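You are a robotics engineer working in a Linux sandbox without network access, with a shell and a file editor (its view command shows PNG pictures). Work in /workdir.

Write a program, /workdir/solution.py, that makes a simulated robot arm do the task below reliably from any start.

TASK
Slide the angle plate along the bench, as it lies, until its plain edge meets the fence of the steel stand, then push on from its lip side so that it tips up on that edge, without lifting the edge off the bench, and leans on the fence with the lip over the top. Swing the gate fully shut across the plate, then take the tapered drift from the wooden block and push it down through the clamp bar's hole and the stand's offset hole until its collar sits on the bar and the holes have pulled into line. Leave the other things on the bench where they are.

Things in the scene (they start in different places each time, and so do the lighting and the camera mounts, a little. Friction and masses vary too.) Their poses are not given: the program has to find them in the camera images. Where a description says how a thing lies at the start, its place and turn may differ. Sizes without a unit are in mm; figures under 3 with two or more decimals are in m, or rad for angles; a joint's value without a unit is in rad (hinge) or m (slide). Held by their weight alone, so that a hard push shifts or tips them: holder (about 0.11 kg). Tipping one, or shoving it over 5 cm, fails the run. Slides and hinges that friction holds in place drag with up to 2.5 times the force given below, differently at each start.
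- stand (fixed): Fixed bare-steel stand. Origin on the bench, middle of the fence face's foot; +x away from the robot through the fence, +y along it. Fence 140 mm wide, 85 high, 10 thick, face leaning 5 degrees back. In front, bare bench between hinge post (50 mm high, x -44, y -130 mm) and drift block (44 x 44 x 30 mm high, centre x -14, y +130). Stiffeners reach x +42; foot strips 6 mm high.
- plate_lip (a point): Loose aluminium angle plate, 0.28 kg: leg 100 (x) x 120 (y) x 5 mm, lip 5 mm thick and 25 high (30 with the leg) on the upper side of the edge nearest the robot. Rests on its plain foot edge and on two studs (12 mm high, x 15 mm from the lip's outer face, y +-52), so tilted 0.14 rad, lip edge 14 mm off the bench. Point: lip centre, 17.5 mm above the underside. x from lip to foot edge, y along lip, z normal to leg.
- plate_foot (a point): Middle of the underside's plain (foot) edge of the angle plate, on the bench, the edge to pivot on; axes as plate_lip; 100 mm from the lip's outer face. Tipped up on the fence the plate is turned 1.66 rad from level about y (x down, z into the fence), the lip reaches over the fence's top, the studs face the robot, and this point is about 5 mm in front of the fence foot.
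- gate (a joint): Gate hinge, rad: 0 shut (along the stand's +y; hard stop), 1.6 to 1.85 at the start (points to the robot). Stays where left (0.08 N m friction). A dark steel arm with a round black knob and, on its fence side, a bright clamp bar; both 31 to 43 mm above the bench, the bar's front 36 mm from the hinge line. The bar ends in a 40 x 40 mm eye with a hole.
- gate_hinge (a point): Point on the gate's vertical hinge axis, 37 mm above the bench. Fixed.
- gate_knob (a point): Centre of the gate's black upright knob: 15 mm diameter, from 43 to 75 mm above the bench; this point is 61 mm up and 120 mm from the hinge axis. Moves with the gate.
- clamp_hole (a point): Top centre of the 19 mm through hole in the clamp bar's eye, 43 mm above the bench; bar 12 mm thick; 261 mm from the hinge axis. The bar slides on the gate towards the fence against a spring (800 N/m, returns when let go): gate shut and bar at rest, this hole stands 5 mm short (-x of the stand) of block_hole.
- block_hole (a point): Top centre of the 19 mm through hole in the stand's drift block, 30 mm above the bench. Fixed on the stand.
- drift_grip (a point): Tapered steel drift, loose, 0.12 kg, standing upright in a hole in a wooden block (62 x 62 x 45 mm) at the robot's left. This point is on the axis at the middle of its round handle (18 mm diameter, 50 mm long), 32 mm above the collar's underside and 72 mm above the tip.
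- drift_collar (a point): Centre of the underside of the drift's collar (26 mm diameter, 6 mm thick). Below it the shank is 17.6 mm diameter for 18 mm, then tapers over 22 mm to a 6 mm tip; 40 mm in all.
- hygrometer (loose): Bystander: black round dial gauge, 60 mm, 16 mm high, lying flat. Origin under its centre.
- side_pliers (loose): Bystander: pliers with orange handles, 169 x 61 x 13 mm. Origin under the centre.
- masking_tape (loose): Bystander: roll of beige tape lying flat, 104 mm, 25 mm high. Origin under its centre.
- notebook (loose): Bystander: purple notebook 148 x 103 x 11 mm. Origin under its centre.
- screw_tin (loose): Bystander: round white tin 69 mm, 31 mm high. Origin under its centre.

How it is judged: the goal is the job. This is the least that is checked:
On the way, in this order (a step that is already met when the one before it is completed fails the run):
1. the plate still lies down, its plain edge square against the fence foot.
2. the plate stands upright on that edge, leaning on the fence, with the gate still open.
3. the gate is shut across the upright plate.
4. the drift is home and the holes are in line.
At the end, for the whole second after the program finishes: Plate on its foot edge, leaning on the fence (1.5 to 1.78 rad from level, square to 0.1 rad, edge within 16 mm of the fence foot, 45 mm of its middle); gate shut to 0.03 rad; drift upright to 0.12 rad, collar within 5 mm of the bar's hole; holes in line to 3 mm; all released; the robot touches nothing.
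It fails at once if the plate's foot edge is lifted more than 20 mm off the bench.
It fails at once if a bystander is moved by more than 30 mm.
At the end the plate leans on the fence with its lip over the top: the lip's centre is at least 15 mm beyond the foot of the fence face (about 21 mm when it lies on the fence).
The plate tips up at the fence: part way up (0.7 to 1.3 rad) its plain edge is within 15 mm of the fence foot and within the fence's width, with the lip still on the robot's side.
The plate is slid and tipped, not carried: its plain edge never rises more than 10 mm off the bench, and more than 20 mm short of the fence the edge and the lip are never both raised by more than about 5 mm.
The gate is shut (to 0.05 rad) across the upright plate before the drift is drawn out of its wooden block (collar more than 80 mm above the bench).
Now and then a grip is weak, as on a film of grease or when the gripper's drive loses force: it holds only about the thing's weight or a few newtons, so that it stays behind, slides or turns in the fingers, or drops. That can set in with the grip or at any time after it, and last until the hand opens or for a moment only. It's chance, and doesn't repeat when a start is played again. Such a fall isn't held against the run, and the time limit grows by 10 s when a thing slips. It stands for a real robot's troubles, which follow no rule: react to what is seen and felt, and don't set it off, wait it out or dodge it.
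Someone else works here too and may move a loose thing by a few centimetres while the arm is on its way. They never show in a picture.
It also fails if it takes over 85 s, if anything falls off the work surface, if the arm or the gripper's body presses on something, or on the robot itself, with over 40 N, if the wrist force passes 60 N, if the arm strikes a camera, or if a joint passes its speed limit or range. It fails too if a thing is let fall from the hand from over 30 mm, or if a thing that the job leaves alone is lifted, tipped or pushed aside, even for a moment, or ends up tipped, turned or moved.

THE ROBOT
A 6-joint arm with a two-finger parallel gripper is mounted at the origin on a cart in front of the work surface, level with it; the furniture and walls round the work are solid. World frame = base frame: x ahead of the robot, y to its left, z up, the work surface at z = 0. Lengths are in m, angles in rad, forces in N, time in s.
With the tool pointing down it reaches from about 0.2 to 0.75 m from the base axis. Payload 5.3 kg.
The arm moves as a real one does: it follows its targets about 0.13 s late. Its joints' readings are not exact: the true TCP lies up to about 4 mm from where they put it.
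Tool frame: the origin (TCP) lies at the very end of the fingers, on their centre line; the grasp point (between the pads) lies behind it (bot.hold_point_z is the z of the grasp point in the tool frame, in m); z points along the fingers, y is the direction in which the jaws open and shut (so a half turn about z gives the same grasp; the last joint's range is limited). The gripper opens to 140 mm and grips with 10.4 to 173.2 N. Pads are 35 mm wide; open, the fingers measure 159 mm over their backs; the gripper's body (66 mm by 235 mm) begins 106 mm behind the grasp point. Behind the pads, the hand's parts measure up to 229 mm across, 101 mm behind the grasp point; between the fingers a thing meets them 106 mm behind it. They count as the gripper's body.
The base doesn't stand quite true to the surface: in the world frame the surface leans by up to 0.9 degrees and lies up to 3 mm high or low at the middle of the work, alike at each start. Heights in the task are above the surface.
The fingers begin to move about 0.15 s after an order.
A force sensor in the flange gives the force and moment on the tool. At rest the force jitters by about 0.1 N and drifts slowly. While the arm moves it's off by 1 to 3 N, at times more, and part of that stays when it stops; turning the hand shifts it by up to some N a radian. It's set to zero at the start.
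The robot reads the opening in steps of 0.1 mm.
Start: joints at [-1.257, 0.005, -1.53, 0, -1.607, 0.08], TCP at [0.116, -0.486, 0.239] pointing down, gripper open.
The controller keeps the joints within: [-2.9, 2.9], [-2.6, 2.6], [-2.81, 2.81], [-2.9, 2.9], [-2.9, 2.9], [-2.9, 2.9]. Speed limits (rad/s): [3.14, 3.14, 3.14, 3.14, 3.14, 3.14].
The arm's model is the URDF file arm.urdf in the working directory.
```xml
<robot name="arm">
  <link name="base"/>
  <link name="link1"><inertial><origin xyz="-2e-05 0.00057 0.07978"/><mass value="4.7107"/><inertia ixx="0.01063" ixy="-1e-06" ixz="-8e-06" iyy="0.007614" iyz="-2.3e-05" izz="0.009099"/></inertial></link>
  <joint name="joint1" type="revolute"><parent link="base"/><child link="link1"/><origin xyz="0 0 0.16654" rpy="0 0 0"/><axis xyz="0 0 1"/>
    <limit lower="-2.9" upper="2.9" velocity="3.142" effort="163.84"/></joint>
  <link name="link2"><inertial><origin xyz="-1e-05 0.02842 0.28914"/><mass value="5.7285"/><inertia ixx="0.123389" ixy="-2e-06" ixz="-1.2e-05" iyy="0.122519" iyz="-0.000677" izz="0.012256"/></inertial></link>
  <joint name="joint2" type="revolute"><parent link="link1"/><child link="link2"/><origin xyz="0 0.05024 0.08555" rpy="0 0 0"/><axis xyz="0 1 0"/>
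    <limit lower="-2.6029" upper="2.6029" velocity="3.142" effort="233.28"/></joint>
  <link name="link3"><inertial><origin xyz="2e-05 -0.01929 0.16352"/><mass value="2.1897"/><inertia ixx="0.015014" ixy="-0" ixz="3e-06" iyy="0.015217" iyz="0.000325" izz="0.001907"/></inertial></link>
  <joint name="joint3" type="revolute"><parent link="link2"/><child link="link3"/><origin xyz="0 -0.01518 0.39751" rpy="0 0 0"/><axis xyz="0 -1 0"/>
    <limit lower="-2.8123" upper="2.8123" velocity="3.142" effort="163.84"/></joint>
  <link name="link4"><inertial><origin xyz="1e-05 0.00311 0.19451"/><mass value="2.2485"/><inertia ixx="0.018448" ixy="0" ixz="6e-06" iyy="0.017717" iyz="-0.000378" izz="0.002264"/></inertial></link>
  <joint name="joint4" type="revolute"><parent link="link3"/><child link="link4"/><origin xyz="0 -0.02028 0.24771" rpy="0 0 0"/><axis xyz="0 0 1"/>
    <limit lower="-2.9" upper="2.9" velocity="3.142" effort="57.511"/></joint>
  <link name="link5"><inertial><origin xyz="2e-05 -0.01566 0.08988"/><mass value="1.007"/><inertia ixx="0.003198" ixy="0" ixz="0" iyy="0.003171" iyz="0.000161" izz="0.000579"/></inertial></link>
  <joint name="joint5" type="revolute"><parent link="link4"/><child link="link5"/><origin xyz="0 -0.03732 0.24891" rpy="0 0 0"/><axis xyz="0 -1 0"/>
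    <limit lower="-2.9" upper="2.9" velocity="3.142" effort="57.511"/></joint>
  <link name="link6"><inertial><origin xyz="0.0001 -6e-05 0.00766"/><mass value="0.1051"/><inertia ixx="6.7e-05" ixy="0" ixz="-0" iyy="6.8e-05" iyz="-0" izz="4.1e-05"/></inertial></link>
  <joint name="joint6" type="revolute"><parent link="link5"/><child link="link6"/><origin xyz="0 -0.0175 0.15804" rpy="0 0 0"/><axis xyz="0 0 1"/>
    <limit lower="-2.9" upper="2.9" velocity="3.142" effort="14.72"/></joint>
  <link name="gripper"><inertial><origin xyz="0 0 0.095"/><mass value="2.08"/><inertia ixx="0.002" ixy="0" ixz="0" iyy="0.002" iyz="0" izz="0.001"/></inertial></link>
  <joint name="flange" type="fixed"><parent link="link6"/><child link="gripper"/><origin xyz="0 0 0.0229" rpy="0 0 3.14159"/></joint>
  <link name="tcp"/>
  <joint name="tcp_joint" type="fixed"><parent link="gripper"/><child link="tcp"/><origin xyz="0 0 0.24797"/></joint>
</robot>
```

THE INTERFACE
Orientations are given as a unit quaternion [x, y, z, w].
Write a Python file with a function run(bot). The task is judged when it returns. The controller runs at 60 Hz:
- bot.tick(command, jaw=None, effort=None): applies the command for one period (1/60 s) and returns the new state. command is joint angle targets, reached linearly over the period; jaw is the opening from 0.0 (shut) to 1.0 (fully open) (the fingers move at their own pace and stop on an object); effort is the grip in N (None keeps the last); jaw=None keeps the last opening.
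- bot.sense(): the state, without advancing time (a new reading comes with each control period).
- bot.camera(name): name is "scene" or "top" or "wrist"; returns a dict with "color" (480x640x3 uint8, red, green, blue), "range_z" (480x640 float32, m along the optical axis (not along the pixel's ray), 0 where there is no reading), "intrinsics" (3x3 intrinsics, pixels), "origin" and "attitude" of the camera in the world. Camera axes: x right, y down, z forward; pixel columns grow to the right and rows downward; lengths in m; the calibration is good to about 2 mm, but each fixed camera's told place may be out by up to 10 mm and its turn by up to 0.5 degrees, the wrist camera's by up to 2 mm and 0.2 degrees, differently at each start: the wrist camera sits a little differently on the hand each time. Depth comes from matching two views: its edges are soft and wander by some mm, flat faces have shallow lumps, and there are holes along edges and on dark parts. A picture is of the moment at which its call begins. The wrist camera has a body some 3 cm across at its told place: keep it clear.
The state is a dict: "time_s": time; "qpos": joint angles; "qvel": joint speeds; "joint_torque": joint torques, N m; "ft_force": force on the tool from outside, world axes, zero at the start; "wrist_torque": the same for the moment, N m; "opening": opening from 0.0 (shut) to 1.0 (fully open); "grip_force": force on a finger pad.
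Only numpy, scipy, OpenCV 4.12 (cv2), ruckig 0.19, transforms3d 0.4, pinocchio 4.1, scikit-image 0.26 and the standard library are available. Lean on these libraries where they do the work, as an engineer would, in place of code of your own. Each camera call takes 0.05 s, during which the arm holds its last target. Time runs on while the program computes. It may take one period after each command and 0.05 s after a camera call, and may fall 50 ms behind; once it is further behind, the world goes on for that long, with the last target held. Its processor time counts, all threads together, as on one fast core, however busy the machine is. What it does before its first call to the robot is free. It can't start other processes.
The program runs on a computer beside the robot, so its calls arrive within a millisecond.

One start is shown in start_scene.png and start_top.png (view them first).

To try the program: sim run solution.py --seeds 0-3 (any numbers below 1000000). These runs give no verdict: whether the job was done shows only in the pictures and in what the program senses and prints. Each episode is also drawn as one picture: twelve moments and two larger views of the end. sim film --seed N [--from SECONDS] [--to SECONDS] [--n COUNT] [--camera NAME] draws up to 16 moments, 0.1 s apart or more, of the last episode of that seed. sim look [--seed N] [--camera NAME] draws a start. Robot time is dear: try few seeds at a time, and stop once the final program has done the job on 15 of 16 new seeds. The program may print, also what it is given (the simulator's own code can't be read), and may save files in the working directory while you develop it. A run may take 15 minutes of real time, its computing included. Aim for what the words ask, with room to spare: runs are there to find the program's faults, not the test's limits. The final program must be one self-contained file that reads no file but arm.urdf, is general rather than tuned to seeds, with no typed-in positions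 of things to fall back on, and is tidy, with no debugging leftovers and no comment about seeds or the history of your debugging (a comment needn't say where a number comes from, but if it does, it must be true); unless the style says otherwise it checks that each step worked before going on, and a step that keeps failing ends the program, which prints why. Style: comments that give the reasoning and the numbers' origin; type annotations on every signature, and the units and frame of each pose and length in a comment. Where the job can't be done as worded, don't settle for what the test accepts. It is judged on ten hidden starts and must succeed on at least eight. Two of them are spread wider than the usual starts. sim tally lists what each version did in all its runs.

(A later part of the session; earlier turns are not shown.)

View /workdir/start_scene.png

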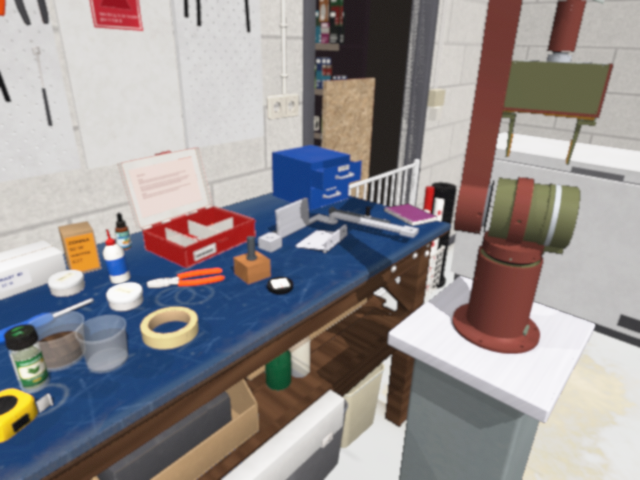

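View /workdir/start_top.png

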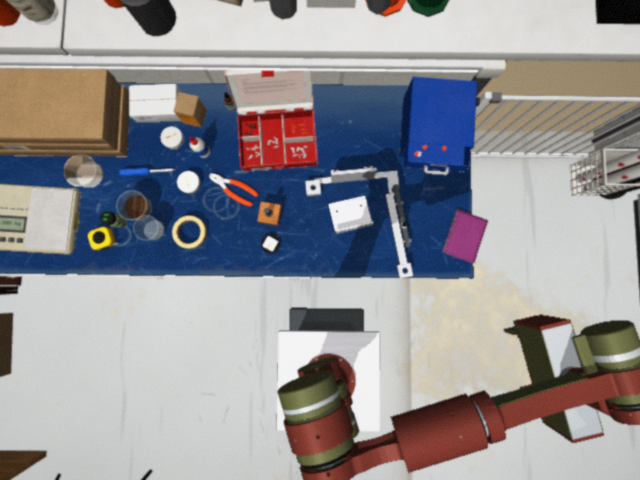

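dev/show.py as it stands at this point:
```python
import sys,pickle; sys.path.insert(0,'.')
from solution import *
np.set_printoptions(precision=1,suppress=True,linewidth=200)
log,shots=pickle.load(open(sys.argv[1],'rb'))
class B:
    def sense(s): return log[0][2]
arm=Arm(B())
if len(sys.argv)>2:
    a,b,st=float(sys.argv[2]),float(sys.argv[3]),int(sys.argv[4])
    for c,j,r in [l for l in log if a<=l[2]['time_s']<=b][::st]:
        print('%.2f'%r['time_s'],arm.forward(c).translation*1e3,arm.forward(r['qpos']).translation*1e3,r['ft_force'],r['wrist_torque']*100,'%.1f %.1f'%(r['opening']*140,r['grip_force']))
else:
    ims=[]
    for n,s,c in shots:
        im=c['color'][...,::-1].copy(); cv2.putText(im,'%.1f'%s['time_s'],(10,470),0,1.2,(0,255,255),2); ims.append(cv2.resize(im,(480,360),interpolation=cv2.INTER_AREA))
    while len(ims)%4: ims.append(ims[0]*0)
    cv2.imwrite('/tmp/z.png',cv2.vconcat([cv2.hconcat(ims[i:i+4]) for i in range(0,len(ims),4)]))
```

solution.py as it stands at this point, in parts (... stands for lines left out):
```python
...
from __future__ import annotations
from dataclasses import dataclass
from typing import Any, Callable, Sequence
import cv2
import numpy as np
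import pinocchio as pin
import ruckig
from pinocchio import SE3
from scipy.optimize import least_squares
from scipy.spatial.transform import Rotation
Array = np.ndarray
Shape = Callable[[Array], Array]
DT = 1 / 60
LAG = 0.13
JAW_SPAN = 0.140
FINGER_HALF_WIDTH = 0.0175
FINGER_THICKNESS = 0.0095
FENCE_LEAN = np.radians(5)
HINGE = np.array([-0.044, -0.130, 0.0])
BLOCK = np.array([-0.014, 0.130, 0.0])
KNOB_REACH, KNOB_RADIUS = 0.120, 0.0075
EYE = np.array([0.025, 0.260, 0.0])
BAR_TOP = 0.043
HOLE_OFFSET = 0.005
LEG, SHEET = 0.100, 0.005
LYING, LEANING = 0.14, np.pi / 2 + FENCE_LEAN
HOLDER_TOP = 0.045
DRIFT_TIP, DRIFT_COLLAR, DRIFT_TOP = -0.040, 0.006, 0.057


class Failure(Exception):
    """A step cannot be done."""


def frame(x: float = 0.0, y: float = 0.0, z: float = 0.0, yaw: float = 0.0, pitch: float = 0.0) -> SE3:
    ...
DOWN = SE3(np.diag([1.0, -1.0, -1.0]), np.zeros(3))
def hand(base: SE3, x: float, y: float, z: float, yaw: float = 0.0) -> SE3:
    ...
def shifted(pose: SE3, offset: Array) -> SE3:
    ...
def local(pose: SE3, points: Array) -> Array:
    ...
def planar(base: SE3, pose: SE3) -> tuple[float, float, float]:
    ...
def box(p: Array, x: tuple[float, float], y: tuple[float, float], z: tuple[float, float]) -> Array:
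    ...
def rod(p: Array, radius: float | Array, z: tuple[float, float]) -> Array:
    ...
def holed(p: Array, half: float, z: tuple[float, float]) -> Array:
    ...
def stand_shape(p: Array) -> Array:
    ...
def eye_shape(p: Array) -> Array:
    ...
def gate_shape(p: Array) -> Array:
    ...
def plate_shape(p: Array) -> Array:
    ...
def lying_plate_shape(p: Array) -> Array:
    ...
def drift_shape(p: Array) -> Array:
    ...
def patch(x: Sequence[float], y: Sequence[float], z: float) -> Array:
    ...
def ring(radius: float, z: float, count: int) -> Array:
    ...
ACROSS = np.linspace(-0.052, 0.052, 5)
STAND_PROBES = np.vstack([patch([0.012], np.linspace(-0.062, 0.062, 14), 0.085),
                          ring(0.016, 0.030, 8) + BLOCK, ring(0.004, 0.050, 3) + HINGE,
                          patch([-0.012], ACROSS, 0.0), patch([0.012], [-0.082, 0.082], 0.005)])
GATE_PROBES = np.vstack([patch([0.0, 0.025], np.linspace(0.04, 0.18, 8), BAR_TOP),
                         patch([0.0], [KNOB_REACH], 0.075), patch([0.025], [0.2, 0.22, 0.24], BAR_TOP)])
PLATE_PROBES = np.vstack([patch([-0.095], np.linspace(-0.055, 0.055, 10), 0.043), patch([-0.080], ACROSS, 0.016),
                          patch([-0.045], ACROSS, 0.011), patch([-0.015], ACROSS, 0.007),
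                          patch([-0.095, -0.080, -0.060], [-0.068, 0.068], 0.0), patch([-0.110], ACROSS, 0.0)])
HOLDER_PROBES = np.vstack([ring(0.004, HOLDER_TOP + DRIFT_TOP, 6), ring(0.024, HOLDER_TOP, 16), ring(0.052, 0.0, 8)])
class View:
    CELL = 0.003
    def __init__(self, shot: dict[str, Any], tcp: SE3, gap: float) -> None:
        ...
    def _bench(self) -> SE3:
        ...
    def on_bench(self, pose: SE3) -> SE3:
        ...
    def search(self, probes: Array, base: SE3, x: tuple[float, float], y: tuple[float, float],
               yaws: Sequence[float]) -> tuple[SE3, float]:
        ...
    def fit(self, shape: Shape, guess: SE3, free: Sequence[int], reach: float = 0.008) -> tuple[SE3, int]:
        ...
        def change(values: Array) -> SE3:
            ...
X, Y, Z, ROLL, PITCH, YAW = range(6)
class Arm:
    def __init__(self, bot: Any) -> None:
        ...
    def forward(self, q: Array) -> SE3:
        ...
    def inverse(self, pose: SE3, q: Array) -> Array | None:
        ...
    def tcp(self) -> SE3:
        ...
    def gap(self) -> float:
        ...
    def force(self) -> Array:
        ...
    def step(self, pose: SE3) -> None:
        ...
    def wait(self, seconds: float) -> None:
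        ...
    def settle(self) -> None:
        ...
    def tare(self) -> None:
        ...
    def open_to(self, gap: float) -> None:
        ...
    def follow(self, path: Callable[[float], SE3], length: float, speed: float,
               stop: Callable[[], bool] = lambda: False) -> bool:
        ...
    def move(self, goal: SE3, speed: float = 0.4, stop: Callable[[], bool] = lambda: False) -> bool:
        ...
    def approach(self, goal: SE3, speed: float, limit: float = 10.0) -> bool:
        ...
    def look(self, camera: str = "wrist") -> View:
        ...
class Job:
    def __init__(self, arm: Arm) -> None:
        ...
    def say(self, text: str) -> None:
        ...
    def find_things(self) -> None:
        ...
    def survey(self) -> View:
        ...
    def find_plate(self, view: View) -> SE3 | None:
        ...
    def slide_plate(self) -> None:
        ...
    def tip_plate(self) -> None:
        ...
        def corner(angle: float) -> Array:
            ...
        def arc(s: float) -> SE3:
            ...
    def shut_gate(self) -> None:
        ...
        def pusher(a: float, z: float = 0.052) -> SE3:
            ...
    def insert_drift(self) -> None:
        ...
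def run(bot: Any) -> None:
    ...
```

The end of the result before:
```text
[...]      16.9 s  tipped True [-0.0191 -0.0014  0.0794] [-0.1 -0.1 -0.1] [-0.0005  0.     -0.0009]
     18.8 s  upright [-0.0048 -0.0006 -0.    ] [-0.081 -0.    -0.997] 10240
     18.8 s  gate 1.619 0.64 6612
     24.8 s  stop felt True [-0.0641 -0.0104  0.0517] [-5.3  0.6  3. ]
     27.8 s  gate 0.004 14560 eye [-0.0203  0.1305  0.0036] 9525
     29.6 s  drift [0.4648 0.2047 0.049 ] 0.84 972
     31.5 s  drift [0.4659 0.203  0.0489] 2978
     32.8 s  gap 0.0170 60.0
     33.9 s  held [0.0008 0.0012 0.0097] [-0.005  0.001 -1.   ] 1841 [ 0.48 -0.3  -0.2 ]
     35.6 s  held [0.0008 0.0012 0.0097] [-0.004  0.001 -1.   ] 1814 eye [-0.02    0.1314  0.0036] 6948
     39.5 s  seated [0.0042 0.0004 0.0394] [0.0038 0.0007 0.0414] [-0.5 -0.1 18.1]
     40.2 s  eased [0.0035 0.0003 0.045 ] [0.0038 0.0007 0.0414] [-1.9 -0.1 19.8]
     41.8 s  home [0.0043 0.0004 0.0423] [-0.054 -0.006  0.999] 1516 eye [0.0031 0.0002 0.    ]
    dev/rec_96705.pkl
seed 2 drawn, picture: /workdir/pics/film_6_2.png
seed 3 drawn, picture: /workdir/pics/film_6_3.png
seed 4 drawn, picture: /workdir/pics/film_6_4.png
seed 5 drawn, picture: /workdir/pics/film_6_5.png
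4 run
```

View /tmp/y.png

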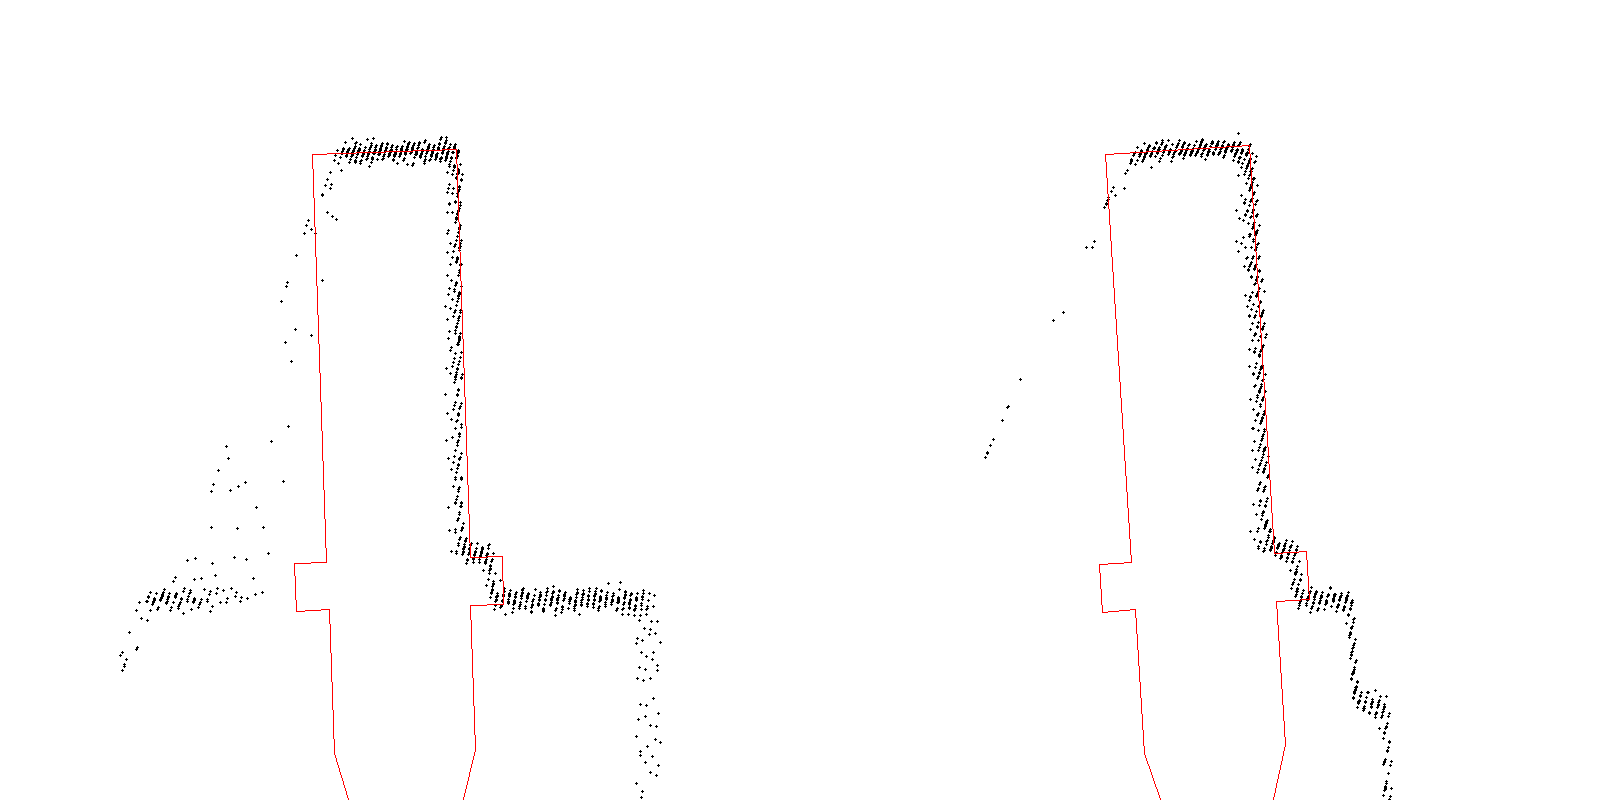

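```bash
cd /workdir; python3 dev/show.py dev/rec_21069.pkl 27 42 8; python3 dev/show.py dev/rec_21069.pkl
```

View /workdir/pics/film_6_4.png

```text
27.01 [562.1 -48.4 136.1] [562.2 -49.4 138. ] [ 3.8 -1.3 -0.1] [ -5.2 -11.9   4. ] 60.0 0.0
27.14 [562.1 -48.4 136.1] [562.1 -48.5 136.8] [ 3.6 -1.   0.3] [ -4.2 -12.6   3.6] 60.0 0.0
27.64 [562.1 -47.9 136.1] [562.1 -47.7 136. ] [ 4.  -1.6  0.5] [ -6.4 -13.    3.3] 60.0 0.0
27.77 [562.1 -38.4 136. ] [562.2 -46.7 136.1] [ 3.6 -3.2  0.1] [-21.7 -11.    3.9] 60.0 0.0
27.91 [562.2 -11.7 135.6] [563.1 -35.  136.1] [ 4.  -3.8  1. ] [-30.3 -10.7   4.2] 60.0 0.0
28.04 [562.4  32.1 134.9] [564.1  -6.3 136.1] [ 3.6 -3.4 -0.6] [-27.7 -15.1   3.4] 60.0 0.0
28.18 [562.7  84.9 134.1] [562.8  38.2 135.5] [ 1.7 -1.7 -0.1] [-13.9  -4.9   3.2] 60.0 0.0
28.31 [562.9 138.2 133.2] [562.   90.2 134. ] [ 4.5 -3.4  0.9] [ -7.6 -12.6   3.4] 60.0 0.0
28.44 [563.1 191.5 132.4] [563.4 143.8 133.4] [ 6.1  0.3 -0.5] [ -1.4 -28.7   3.8] 60.0 0.0
28.57 [563.4 244.8 131.6] [563.5 197.  132.7] [ 3.3 -1.5 -0.1] [ -5.7 -14.5   5. ] 60.0 0.0
28.71 [563.6 298.2 130.8] [563.8 250.3 132. ] [ 3.8 -2.3  1.1] [ -4.6 -13.8   3.2] 60.0 0.0
28.84 [563.8 349.4 130. ] [564.2 303.5 131.3] [ 4.2 -0.5 -0.5] [ -2.7 -14.1   4.1] 60.0 0.0
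28.98 [564.  388.  129.4] [564.3 353.  130.5] [ 3.3  0.4 -0.6] [ 13.5 -15.5   3.5] 60.0 0.0
29.11 [564.1 408.8 129. ] [564.1 389.4 129.7] [4.3 0.7 0.2] [ 18.  -14.5   2.6] 60.0 0.0
29.24 [564.1 413.9 129. ] [563.8 408.5 129.1] [ 3.9 -0.6 -1. ] [ 17.  -13.8   3.4] 60.0 0.0
29.38 [564.1 414.  129. ] [564.1 413.  129.1] [ 3.9 -1.3  0.1] [  0.2 -13.1   3.4] 60.0 0.0
29.73 [564.1 414.  129. ] [564.6 413.3 129.2] [ 3.7 -1.7 -0.3] [ -4.4 -13.8   4.3] 60.0 0.0
29.86 [567.4 413.4 128.5] [564.8 413.5 129.1] [ 3.3 -2.1  0.1] [ -9.3 -10.4   4.1] 60.0 0.0
29.99 [578.7 411.4 127. ] [568.3 415.  128.6] [ 3.1 -1.4  0.5] [ 3.2 -3.2  4.1] 60.0 0.0
30.12 [586.8 409.9 125.9] [578.2 413.6 126.9] [ 3.3 -1.6 -0.3] [ -3.6 -17.5   3.4] 60.0 0.0
30.26 [587.4 409.8 125.8] [585.1 411.7 125.5] [ 4.6 -1.1 -0.3] [ -6.3 -20.6   3.5] 60.0 0.0
30.39 [587.4 409.8 125.8] [586.4 410.9 125.4] [ 3.8 -1.1 -0.5] [ -3.8 -15.    3.2] 60.0 0.0
30.52 [587.4 409.8 124.8] [586.6 410.7 125.5] [ 3.9 -1.2 -0.3] [ -4.4 -12.5   2.1] 60.0 0.0
30.66 [587.5 409.9 114.6] [586.7 410.7 125.5] [ 3.4 -0.9  0.1] [-4.9 -9.2  4. ] 60.0 0.0
30.79 [587.6 410.   98.8] [587.5 411.2 116. ] [ 3.8 -1.4  2.4] [ -0.7 -11.4   4.4] 60.0 0.0
30.93 [587.7 410.2  82.8] [587.7 410.4  98.3] [ 3.9 -1.4  0.7] [ -5.  -12.6   4. ] 60.0 0.0
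31.06 [587.9 410.3  67.5] [587.6 410.2  81.2] [ 4.  -0.5  0.2] [ -4.6 -12.2   3.9] 60.0 0.0
31.19 [587.9 410.4  61. ] [587.5 410.1  66.6] [ 4.4 -1.8 -0.4] [ -5.3 -12.5   4.1] 60.0 0.0
31.32 [587.9 410.4  60.8] [587.6 410.1  61. ] [ 3.7 -1.5 -0.2] [ -4.9 -11.9   4. ] 60.0 0.0
31.46 [587.9 410.4  60.8] [588.  410.3  60.8] [ 3.6 -1.5  0.4] [ -5.  -11.1   4.6] 60.0 0.0
31.70 [588.1 410.6  60.8] [588.1 410.3  60.8] [ 3.8 -1.6  0.3] [ -5.8 -12.8   4. ] 60.0 0.0
31.83 [588.1 410.6  60.8] [588.1 410.3  60.8] [ 3.8 -1.7  0.2] [ -5.5 -12.    3.9] 60.0 0.0
31.97 [588.1 410.6  60.8] [588.1 410.3  60.8] [ 3.7 -1.8  0.4] [ -4.9 -12.6   3. ] 32.3 0.0
32.10 [588.1 410.6  60.8] [588.1 410.3  60.8] [ 3.3 -1.8 -0. ] [-6.  -3.1  4.4] 17.0 60.0
32.23 [588.1 410.6  60.8] [588.1 410.3  60.8] [ 3.6 -1.6 -0.4] [ -6.5 -14.    4. ] 17.0 60.0
32.37 [588.1 410.6  60.8] [588.1 410.3  60.8] [ 3.4 -1.7 -0.5] [ -6.8 -13.2   2.7] 17.0 60.0
32.50 [588.1 410.6  60.8] [588.1 410.3  60.7] [ 2.9 -1.7  5. ] [-7.8  4.2  4.7] 17.0 60.0
32.63 [588.  410.6  60.9] [588.1 410.3  60.7] [ 3.  -1.5  4.7] [-9.1  4.1  3.9] 17.0 60.0
32.77 [588.  410.6  66.6] [588.1 410.3  60.7] [ 3.2 -1.6  4.7] [-8.   3.3  3.4] 17.0 60.0
32.90 [587.9 410.4  79.5] [587.6 410.   63.4] [ 3.1 -2.  -2.5] [ -6.2 -11.6   3.8] 17.0 60.0
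33.03 [587.8 410.3  92.9] [586.6 409.2  73.1] [ 4.  -1.5 -3. ] [ -2.3 -18.9   3.4] 17.0 60.0
33.17 [587.7 410.2 106.2] [587.  409.6  88.7] [ 4.2 -0.6 -1.9] [ -3.9 -14.8   4.8] 17.0 60.0
33.30 [587.6 410.1 119.2] [587.6 410.  105.2] [ 4.8 -1.8 -0.4] [ -4.9 -14.4   3.8] 17.0 60.0
33.43 [587.6 410.  125.6] [587.8 410.2 119.4] [ 4.3 -1.6 -0.5] [ -4.8 -12.7   4. ] 17.0 60.0
33.57 [587.6 410.  125.8] [587.9 410.2 125.5] [ 3.9 -1.1 -0.9] [ -3.5 -13.9   4. ] 17.0 60.0
33.70 [587.6 410.  125.8] [587.6 410.  125.8] [ 4.1 -1.6 -1.4] [ -5.3 -12.7   2.4] 17.0 60.0
33.88 [587.6 407.6 125.8] [587.5 409.9 125.8] [ 4.2 -1.6 -1.6] [ -3.6 -13.9   4.3] 17.0 60.0
34.02 [588.1 392.1 125.7] [588.1 407.5 128.5] [ 4.4  1.  -0.9] [ 27.2 -20.7   3.8] 17.0 60.0
34.15 [589.  359.7 125.5] [586.8 388.4 128.2] [ 3.4  0.8 -2.7] [ 20.5 -11.    2.6] 17.0 60.0
34.28 [590.1 320.1 125.2] [588.  355.3 127.9] [ 3.1 -1.1 -1.5] [  5.7 -12.4   3.2] 17.0 60.0
34.42 [591.2 280.1 124.9] [589.4 315.9 128. ] [ 2.8 -2.4 -2.2] [ -0.2 -13.    2.9] 17.0 60.0
34.55 [592.3 240.1 124.7] [590.7 275.8 127.9] [ 3.7 -1.5 -0.4] [ -3.8 -13.6   2.6] 17.0 60.0
34.68 [593.5 200.1 124.4] [592.  235.7 127.8] [ 4.6 -0.7 -1.4] [ -2.9 -12.1   2.9] 17.0 60.0
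34.82 [594.6 160.1 124.2] [593.2 195.7 127.6] [ 2.4  0.8 -2.6] [ -1.3 -12.7   2.6] 17.0 60.0
34.95 [595.7 120.1 123.9] [594.4 155.6 127.4] [ 4.2 -0.8 -1.3] [ -2.6 -11.9   3.6] 17.0 60.0
35.08 [596.8  80.2 123.7] [595.5 115.6 127.1] [ 3.6 -1.1 -1.3] [ -3.3 -12.3   2.6] 17.0 60.0
35.22 [597.9  40.2 123.4] [596.7  75.5 126.9] [ 4.3 -1.4 -1.2] [ -3.5 -12.    2.9] 17.0 60.0
35.35 [598.9   4.5 123.2] [597.8  35.8 126.7] [ 3.2 -2.2 -3. ] [-11.4 -12.3   3.3] 17.0 60.0
35.48 [599.5 -16.1 123. ] [598.5   2.1 126.6] [ 3.7 -2.9 -0. ] [-26.6 -14.7   3.5] 17.0 60.0
35.62 [599.6 -21.  123. ] [599.2 -16.7 126.6] [ 4.7 -2.6 -1. ] [-25.6 -12.7   4. ] 17.0 60.0
35.75 [599.6 -21.1 123. ] [600.2 -21.6 126.6] [ 3.9 -1.2 -1.2] [-7.8 -9.7  2.9] 17.0 60.0
35.88 [599.6 -21.1 123. ] [600.2 -21.8 126.1] [ 3.8 -1.2 -1.1] [-2.4 -9.8  2.5] 17.0 60.0
36.21 [599.8 -21.  121.4] [600.2 -21.7 125.4] [ 4.3 -1.  -0.2] [ -5.8 -14.    2.3] 17.0 60.0
36.34 [601.  -20.8 111.4] [600.5 -21.  121.4] [ 3.5 -0.9  0. ] [-3.2 -8.3  3.4] 17.0 60.0
36.48 [602.2 -20.6 101.5] [601.4 -21.  110.4] [ 4.3 -0.9 -0. ] [ -6.3 -12.7   3.3] 17.0 60.0
36.61 [602.4 -20.6 100.1] [601.7 -20.8 101.4] [ 3.8 -1.3 -1.9] [ -5.6 -14.1   3.8] 17.0 60.0
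36.74 [602.4 -20.6 100.1] [602.2 -20.8  99.9] [ 4.1 -1.6 -1.1] [ -5.  -12.7   2.8] 17.0 60.0
36.88 [602.4 -20.6  98.2] [602.4 -20.8  99.9] [ 3.6 -1.3 -1.4] [-6.9 -9.   4. ] 17.0 60.0
37.01 [602.4 -20.6  95.3] [602.6 -20.8  98.2] [ 4.2 -1.6 -1.3] [ -5.1 -11.8   2.9] 17.0 60.0
37.14 [602.5 -20.5  92.4] [602.4 -20.8  95. ] [ 4.  -1.4 -1.3] [ -5.6 -11.2   3.2] 17.0 60.0
37.27 [602.5 -20.5  89.5] [602.4 -20.8  92. ] [ 3.5 -1.  -1. ] [ -4.7 -11.1   3.7] 17.0 60.0
37.41 [602.5 -20.5  86.6] [602.4 -20.8  89.1] [ 4.  -0.9 -0.9] [ -5.4 -12.    3.2] 17.0 60.0
37.54 [602.5 -20.4  83.6] [602.5 -20.8  86.2] [ 4.1 -1.  -0.9] [ -4.2 -10.4   4.1] 17.0 60.0
37.67 [602.5 -20.4  80.7] [602.5 -20.8  83.3] [ 4.1 -1.  -1.1] [ -4.6 -11.3   3.6] 17.0 60.0
37.81 [602.6 -20.4  77.8] [602.5 -20.8  80.4] [ 4.1 -1.5 -1.1] [ -4.9 -10.1   4. ] 17.0 60.0
37.94 [602.6 -20.3  74.9] [602.4 -20.8  77.4] [ 3.2 -1.1 -0.7] [1.8 3.6 3.8] 17.0 60.0
38.08 [602.5 -20.3  72. ] [602.4 -20.8  74.5] [ 3.1 -0.8 -0.3] [15.4 16.9  3.9] 17.0 60.0
38.21 [602.5 -20.2  69.2] [602.2 -20.3  71.5] [ 2.3 -1.  -0.5] [14.  26.2  4.8] 17.0 60.0
38.34 [602.4 -20.2  66.3] [602.2 -20.3  68.7] [ 2.9 -0.5 -0.5] [20.  27.1  3.5] 17.0 60.0
38.48 [602.3 -20.1  63.5] [602.3 -20.3  65.9] [ 2.6 -0.1 -0.6] [27.5 26.1  4.5] 17.0 60.0
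38.61 [602.3 -20.   60.9] [602.7 -20.3  63.2] [ 4.1 -0.3  0.1] [ 33.9 -13.4   2.9] 17.0 60.0
38.74 [602.3 -19.9  59. ] [603.1 -20.3  61.1] [5.2 0.7 1.1] [ 43.8 -58.1   3.1] 17.0 60.0
38.88 [602.4 -19.7  57.7] [603.4 -20.3  59.5] [6.4 0.7 2.1] [  55.4 -102.     2.1] 17.0 60.0
39.01 [602.7 -19.6  56.8] [603.5 -20.1  58.1] [ 8.7 -0.9  1. ] [   1.7 -155.8    2.7] 17.0 60.0
39.14 [603.  -19.6  56. ] [603.6 -19.9  57.1] [ 9.2 -2.3  1.2] [ -39.3 -160.1    1.6] 17.0 60.0
39.27 [603.3 -19.7  55.3] [603.7 -19.8  56.2] [ 8.6 -2.2  1.1] [ -35.9 -152.6    2.5] 17.0 60.0
39.41 [603.7 -19.7  54.5] [603.8 -19.8  55.3] [ 8.6 -2.6  1.3] [ -32.8 -154.5    1.7] 17.0 60.0
39.54 [604.  -19.8  53.7] [603.8 -19.8  54.4] [ 8.2 -2.1  2.2] [ -27.6 -144.6    0.6] 17.0 60.0
39.67 [604.2 -19.9  52.9] [603.9 -19.7  54.1] [ 6.7 -4.1 10.4] [-91.3 -88.3   3.2] 17.0 60.0
39.81 [604.4 -20.1  52.1] [604.  -19.7  53.9] [ 4.5 -3.7 15.6] [-81.1 -29.8   3.9] 17.0 60.0
39.94 [604.4 -20.2  52. ] [604.1 -19.7  53.7] [ 3.  -3.4 19.3] [-72.7  21.9   3.7] 17.0 60.0
40.08 [604.3 -20.4  53. ] [604.1 -19.7  53.7] [ 2.8 -3.3 19.3] [-73.9  22.9   2.4] 17.0 60.0
40.21 [604.3 -20.5  54.1] [604.1 -19.7  53.7] [ 2.9 -3.5 19.3] [-73.2  23.4   3.7] 17.0 60.0
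40.34 [604.2 -20.6  55.1] [604.1 -19.7  53.7] [ 2.8 -3.4 19.4] [-73.1  23.    2.6] 17.0 60.0
40.48 [604.1 -20.8  56.1] [604.1 -19.7  53.7] [ 2.8 -3.4 19.5] [-72.7  23.    3.2] 17.0 60.0
40.61 [604.  -20.9  57.2] [604.1 -19.7  53.7] [ 3.  -3.7 19.6] [-73.9  22.7   2.1] 17.0 60.0
40.74 [604.  -20.9  57.4] [604.1 -19.7  53.7] [ 2.6 -3.6 19.3] [-72.7  22.1   3.9] 17.0 60.0
40.88 [604.  -20.9  57.4] [603.9 -19.6  53.5] [ 4.6 -1.1  0.5] [  0.1 -20.1   3.6] 31.1 0.0
41.01 [604.  -20.9  57.4] [602.5 -19.7  53.4] [ 3.3 -1.1 -1.7] [-3.4 -4.9  3.1] 57.4 0.0
41.14 [604.  -20.9  57.4] [601.7 -19.7  53.5] [ 3.8 -1.2 -0.2] [ -5.2 -12.2   3.1] 59.8 0.0
41.27 [604.  -20.9  57.5] [601.9 -19.7  54. ] [ 4.4 -1.7 -0.1] [ -4.4 -14.2   4. ] 60.0 0.0
41.41 [604.  -20.9  62. ] [602.7 -19.7  55.2] [ 4.1 -1.6 -0.5] [ -6.1 -14.    3.3] 60.0 0.0
41.54 [604.  -20.9  81. ] [602.3 -19.7  61.4] [ 3.6 -1.4 -1.9] [ -3.9 -11.1   3. ] 60.0 0.0
41.67 [604.  -20.9 107.2] [603.2 -19.6  82.6] [ 2.6 -0.6 -0.6] [ -5.  -13.8   3.5] 60.0 0.0
41.81 [604.  -20.9 127.1] [604.2 -19.5 108.6] [ 3.4 -0.2  0.7] [ -4.9 -13.5   3.6] 60.0 0.0
41.94 [604.  -20.9 132.3] [604.6 -19.5 126.8] [ 3.9 -1.4  1.5] [ -4.1 -12.6   3.4] 60.0 0.0
```

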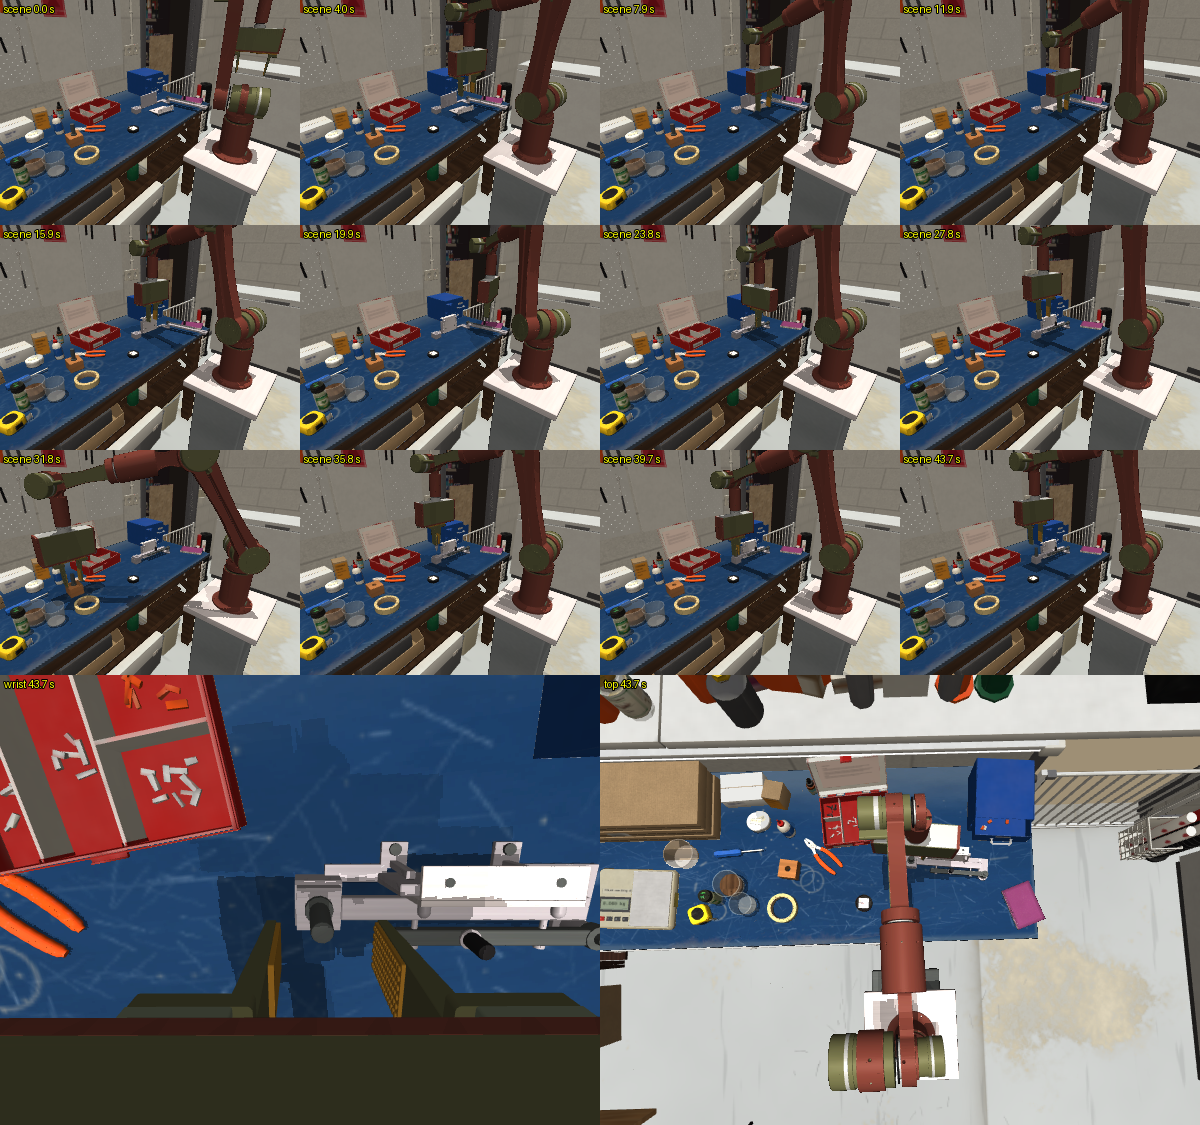

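```bash
cd /workdir; sed -i 's/-0.040, 0.006, 0.057/-0.040, 0.006, 0.056/' solution.py; cat > dev/t3.py <<'EOF'
import sys,pickle,glob; sys.path.insert(0,'.')
from solution import *
np.set_printoptions(precision=3,suppress=True,linewidth=200)
for f in sorted(glob.glob('dev/rec_*.pkl')):
    log,shots=pickle.load(open(f,'rb'))
    class B:
        def sense(s): return log[0][2]
    arm=Arm(B())
    V=lambda i:View(shots[i][2],arm.forward(shots[i][1]['qpos']),shots[i][1]['opening']*.14)
    v=V(0)
    h,s=v.search(HOLDER_PROBES, SE3.Identity(), (0.2, 0.75), (-0.1, 0.7), [0.0])
    st,s3=v.search(STAND_PROBES, SE3.Identity(), (0.3, 0.75), (-0.45, 0.35), np.arange(-0.6, 0.61, 0.05))
    P=v.points; v.points=P[np.linalg.norm(P[:,:2]-h.translation[:2],axis=1)>0.06]
    h2,s2=v.search(HOLDER_PROBES, SE3.Identity(), (0.2, 0.75), (-0.1, 0.7), [0.0])
    v.points=P[np.linalg.norm(P[:,:2]-st.translation[:2],axis=1)>0.08]
    st2,s4=v.search(STAND_PROBES, SE3.Identity(), (0.3, 0.75), (-0.45, 0.35), np.arange(-0.6, 0.61, 0.05))
    print(f,'holder %.2f runner-up %.2f stand %.2f runner-up %.2f'%(s,s2,s3,s4))
    for i,z in((6,.045),(-1,.043)):
        v=V(i);P=local(v.tcp,v.points); hh=local(v.bench,v.points)[:,2]
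        top=v.points[(hh>.09)&(hh<.11)&(np.hypot(P[:,0],P[:,1])<.04)].mean(0)
        g=v.on_bench(SE3((v.tcp*DOWN).rotation,top))*frame(z=z)
        d,n=v.fit(drift_shape,g,(X,Y,Z,ROLL,PITCH),0.004); print('  tilt',g.actInv(d).translation*1e3,g.actInv(d).rotation[:,2],n)
    c=shots[6][2];K=c['intrinsics'];dd=c['range_z'];r,u=np.nonzero(dd>0);z=dd[r,u]
    W=np.c_[(u-K[0,2])/K[0,0]*z,(r-K[1,2])/K[1,1]*z,z]@Rotation.from_quat(c['attitude']).as_matrix().T+c['origin']
    hsv=cv2.cvtColor(cv2.blur(c['color'],(3,3)),cv2.COLOR_RGB2HSV)[r,u]
    dist=np.linalg.norm(W[:,:2]-h.translation[:2],axis=1)
    print('  drift hsv',np.percentile(hsv[(dist<.03)&(W[:,2]>.06)&(W[:,2]<.11)],[5,50,95],axis=0).T.tolist(),'tape',np.percentile(hsv[(dist>.06)&(W[:,2]>.021)&(W[:,2]<.029)&(W[:,1]>.33)],[25,50,75],axis=0).T.tolist())
v=V(0);P=local(v.bench,v.points)
print('heights (mm); rows x=0.80..0.30, cols y=0.70..-0.45')
for x in np.arange(.8,.29,-.05): print('%.2f'%x,' '.join('%3d'%(np.sort(np.r_[0,0,0,P[(abs(P[:,0]-x)<.025)&(abs(P[:,1]-y)<.025),2]])[-3]*1e3) for y in np.arange(.7,-.46,-.05)))
EOF
python3 dev/t3.py
```

```text
dev/rec_18052.pkl holder 0.75 runner-up 0.36 stand 0.75 runner-up 0.47
  tilt [-0.558 -0.607 -0.197] [-0.02  -0.019  1.   ] 1564
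  tilt [ 0.233 -0.238  0.   ] [-0.05   0.005  0.999] 1616
  drift hsv [[3.0, 8.0, 18.0], [7.0, 28.0, 100.29999999999995], [59.0, 107.5, 122.0]] tape [[16.0, 18.0, 20.0], [47.0, 125.0, 128.0], [127.0, 141.0, 155.0]]
dev/rec_21069.pkl holder 0.73 runner-up 0.34 stand 0.74 runner-up 0.40
  tilt [-0.335  0.119  0.003] [-0.026 -0.003  1.   ] 1537
  tilt [-0.639 -1.015  0.164] [-0.032  0.003  0.999] 1500
  drift hsv [[3.0, 10.0, 30.0], [6.0, 34.0, 122.54999999999995], [83.0, 107.0, 182.0]] tape [[18.0, 100.0, 107.0], [17.0, 105.0, 219.0], [167.0, 228.0, 244.0]]
dev/rec_22580.pkl holder 0.76 runner-up 0.39 stand 0.76 runner-up 0.46
  tilt [-0.836 -0.046 -0.375] [-0.029 -0.011  1.   ] 1361
  tilt [-0.067 -0.204 -0.216] [-0.041 -0.013  0.999] 1515
  drift hsv [[9.0, 100.0, 120.0], [6.0, 12.0, 110.0], [39.0, 43.0, 63.09999999999991]] tape [[17.0, 22.0, 60.0], [8.0, 78.5, 115.0], [109.0, 133.0, 171.0]]
dev/rec_7788.pkl holder 0.79 runner-up 0.38 stand 0.72 runner-up 0.43
  tilt [-0.825 -0.212 -0.294] [-0.028 -0.01   1.   ] 1397
  tilt [-0.144 -0.82  -0.093] [-0.043 -0.008  0.999] 1514
  drift hsv [[10.0, 110.0, 120.0], [14.0, 24.0, 111.19999999999982], [34.0, 51.0, 79.0]] tape [[17.0, 23.0, 105.0], [40.0, 87.0, 118.0], [84.0, 103.0, 150.0]]
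dev/rec_96705.pkl holder 0.74 runner-up 0.41 stand 0.79 runner-up 0.48
  tilt [-0.249  0.033 -0.206] [-0.025 -0.011  1.   ] 1465
  tilt [-0.098 -0.594 -0.031] [-0.04  -0.01   0.999] 1486
  drift hsv [[0.0, 12.0, 150.0], [0.0, 7.0, 121.0], [24.0, 47.0, 72.0]] tape [[17.0, 20.0, 21.0], [66.0, 124.0, 127.0], [82.0, 97.0, 139.0]]
heights (mm); rows x=0.80..0.30, cols y=0.70..-0.45
0.80   0   0   0   0   0   0   0   2  48  30  22  28  16  43   5   5   5   7   7 171 168 165   0   0
0.75   0   0   0   0   0  56 109   7  50  39  32  37  38  44   5   5   5   6   7 170 170 170 168 104
0.70   0   0   0   0   5  70  99   7  50  15  31  42  50  50   6   5   7   6  67 166 169 170 169 100
0.65   0   0   0   9  14  19   6   6  46  48  47  48   9   6   7   5   7   6 125 144 145 143 141  48
0.60   0   0  51   6  11  35  35   4  14  14  15   6   4   6  32  30  84  85  85  12   7   6   5   5
0.55   0  55  47  52   6  35  34   6   6  17  18  16   6   4  33  31  23  57  83  22  30   6   7   6
0.50 110 110  65  57  15  30  28   7   7  47  66  10   7   7   5   6  11  10  10  47  47  11  14   4
0.45  36  13  61  53  20  28  29   7   4  46 101  26  20   7   7  13  18  18  15  49  41  18  16  11
0.40  36   9   6   6   7  29  27   9   5   7   8  16  20   8   6  39  41  37  33  72  58  17  17  14
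0.35   7   7   7   8   6   6   7   7   6   7   7   6   8   7   6   6   6   5   7  48  39  16  18  16
0.30   0   0   0   0   0   0   0   0   0   0   0   0   0   0   0   0   0   0   0  46   0   1   1   2
```

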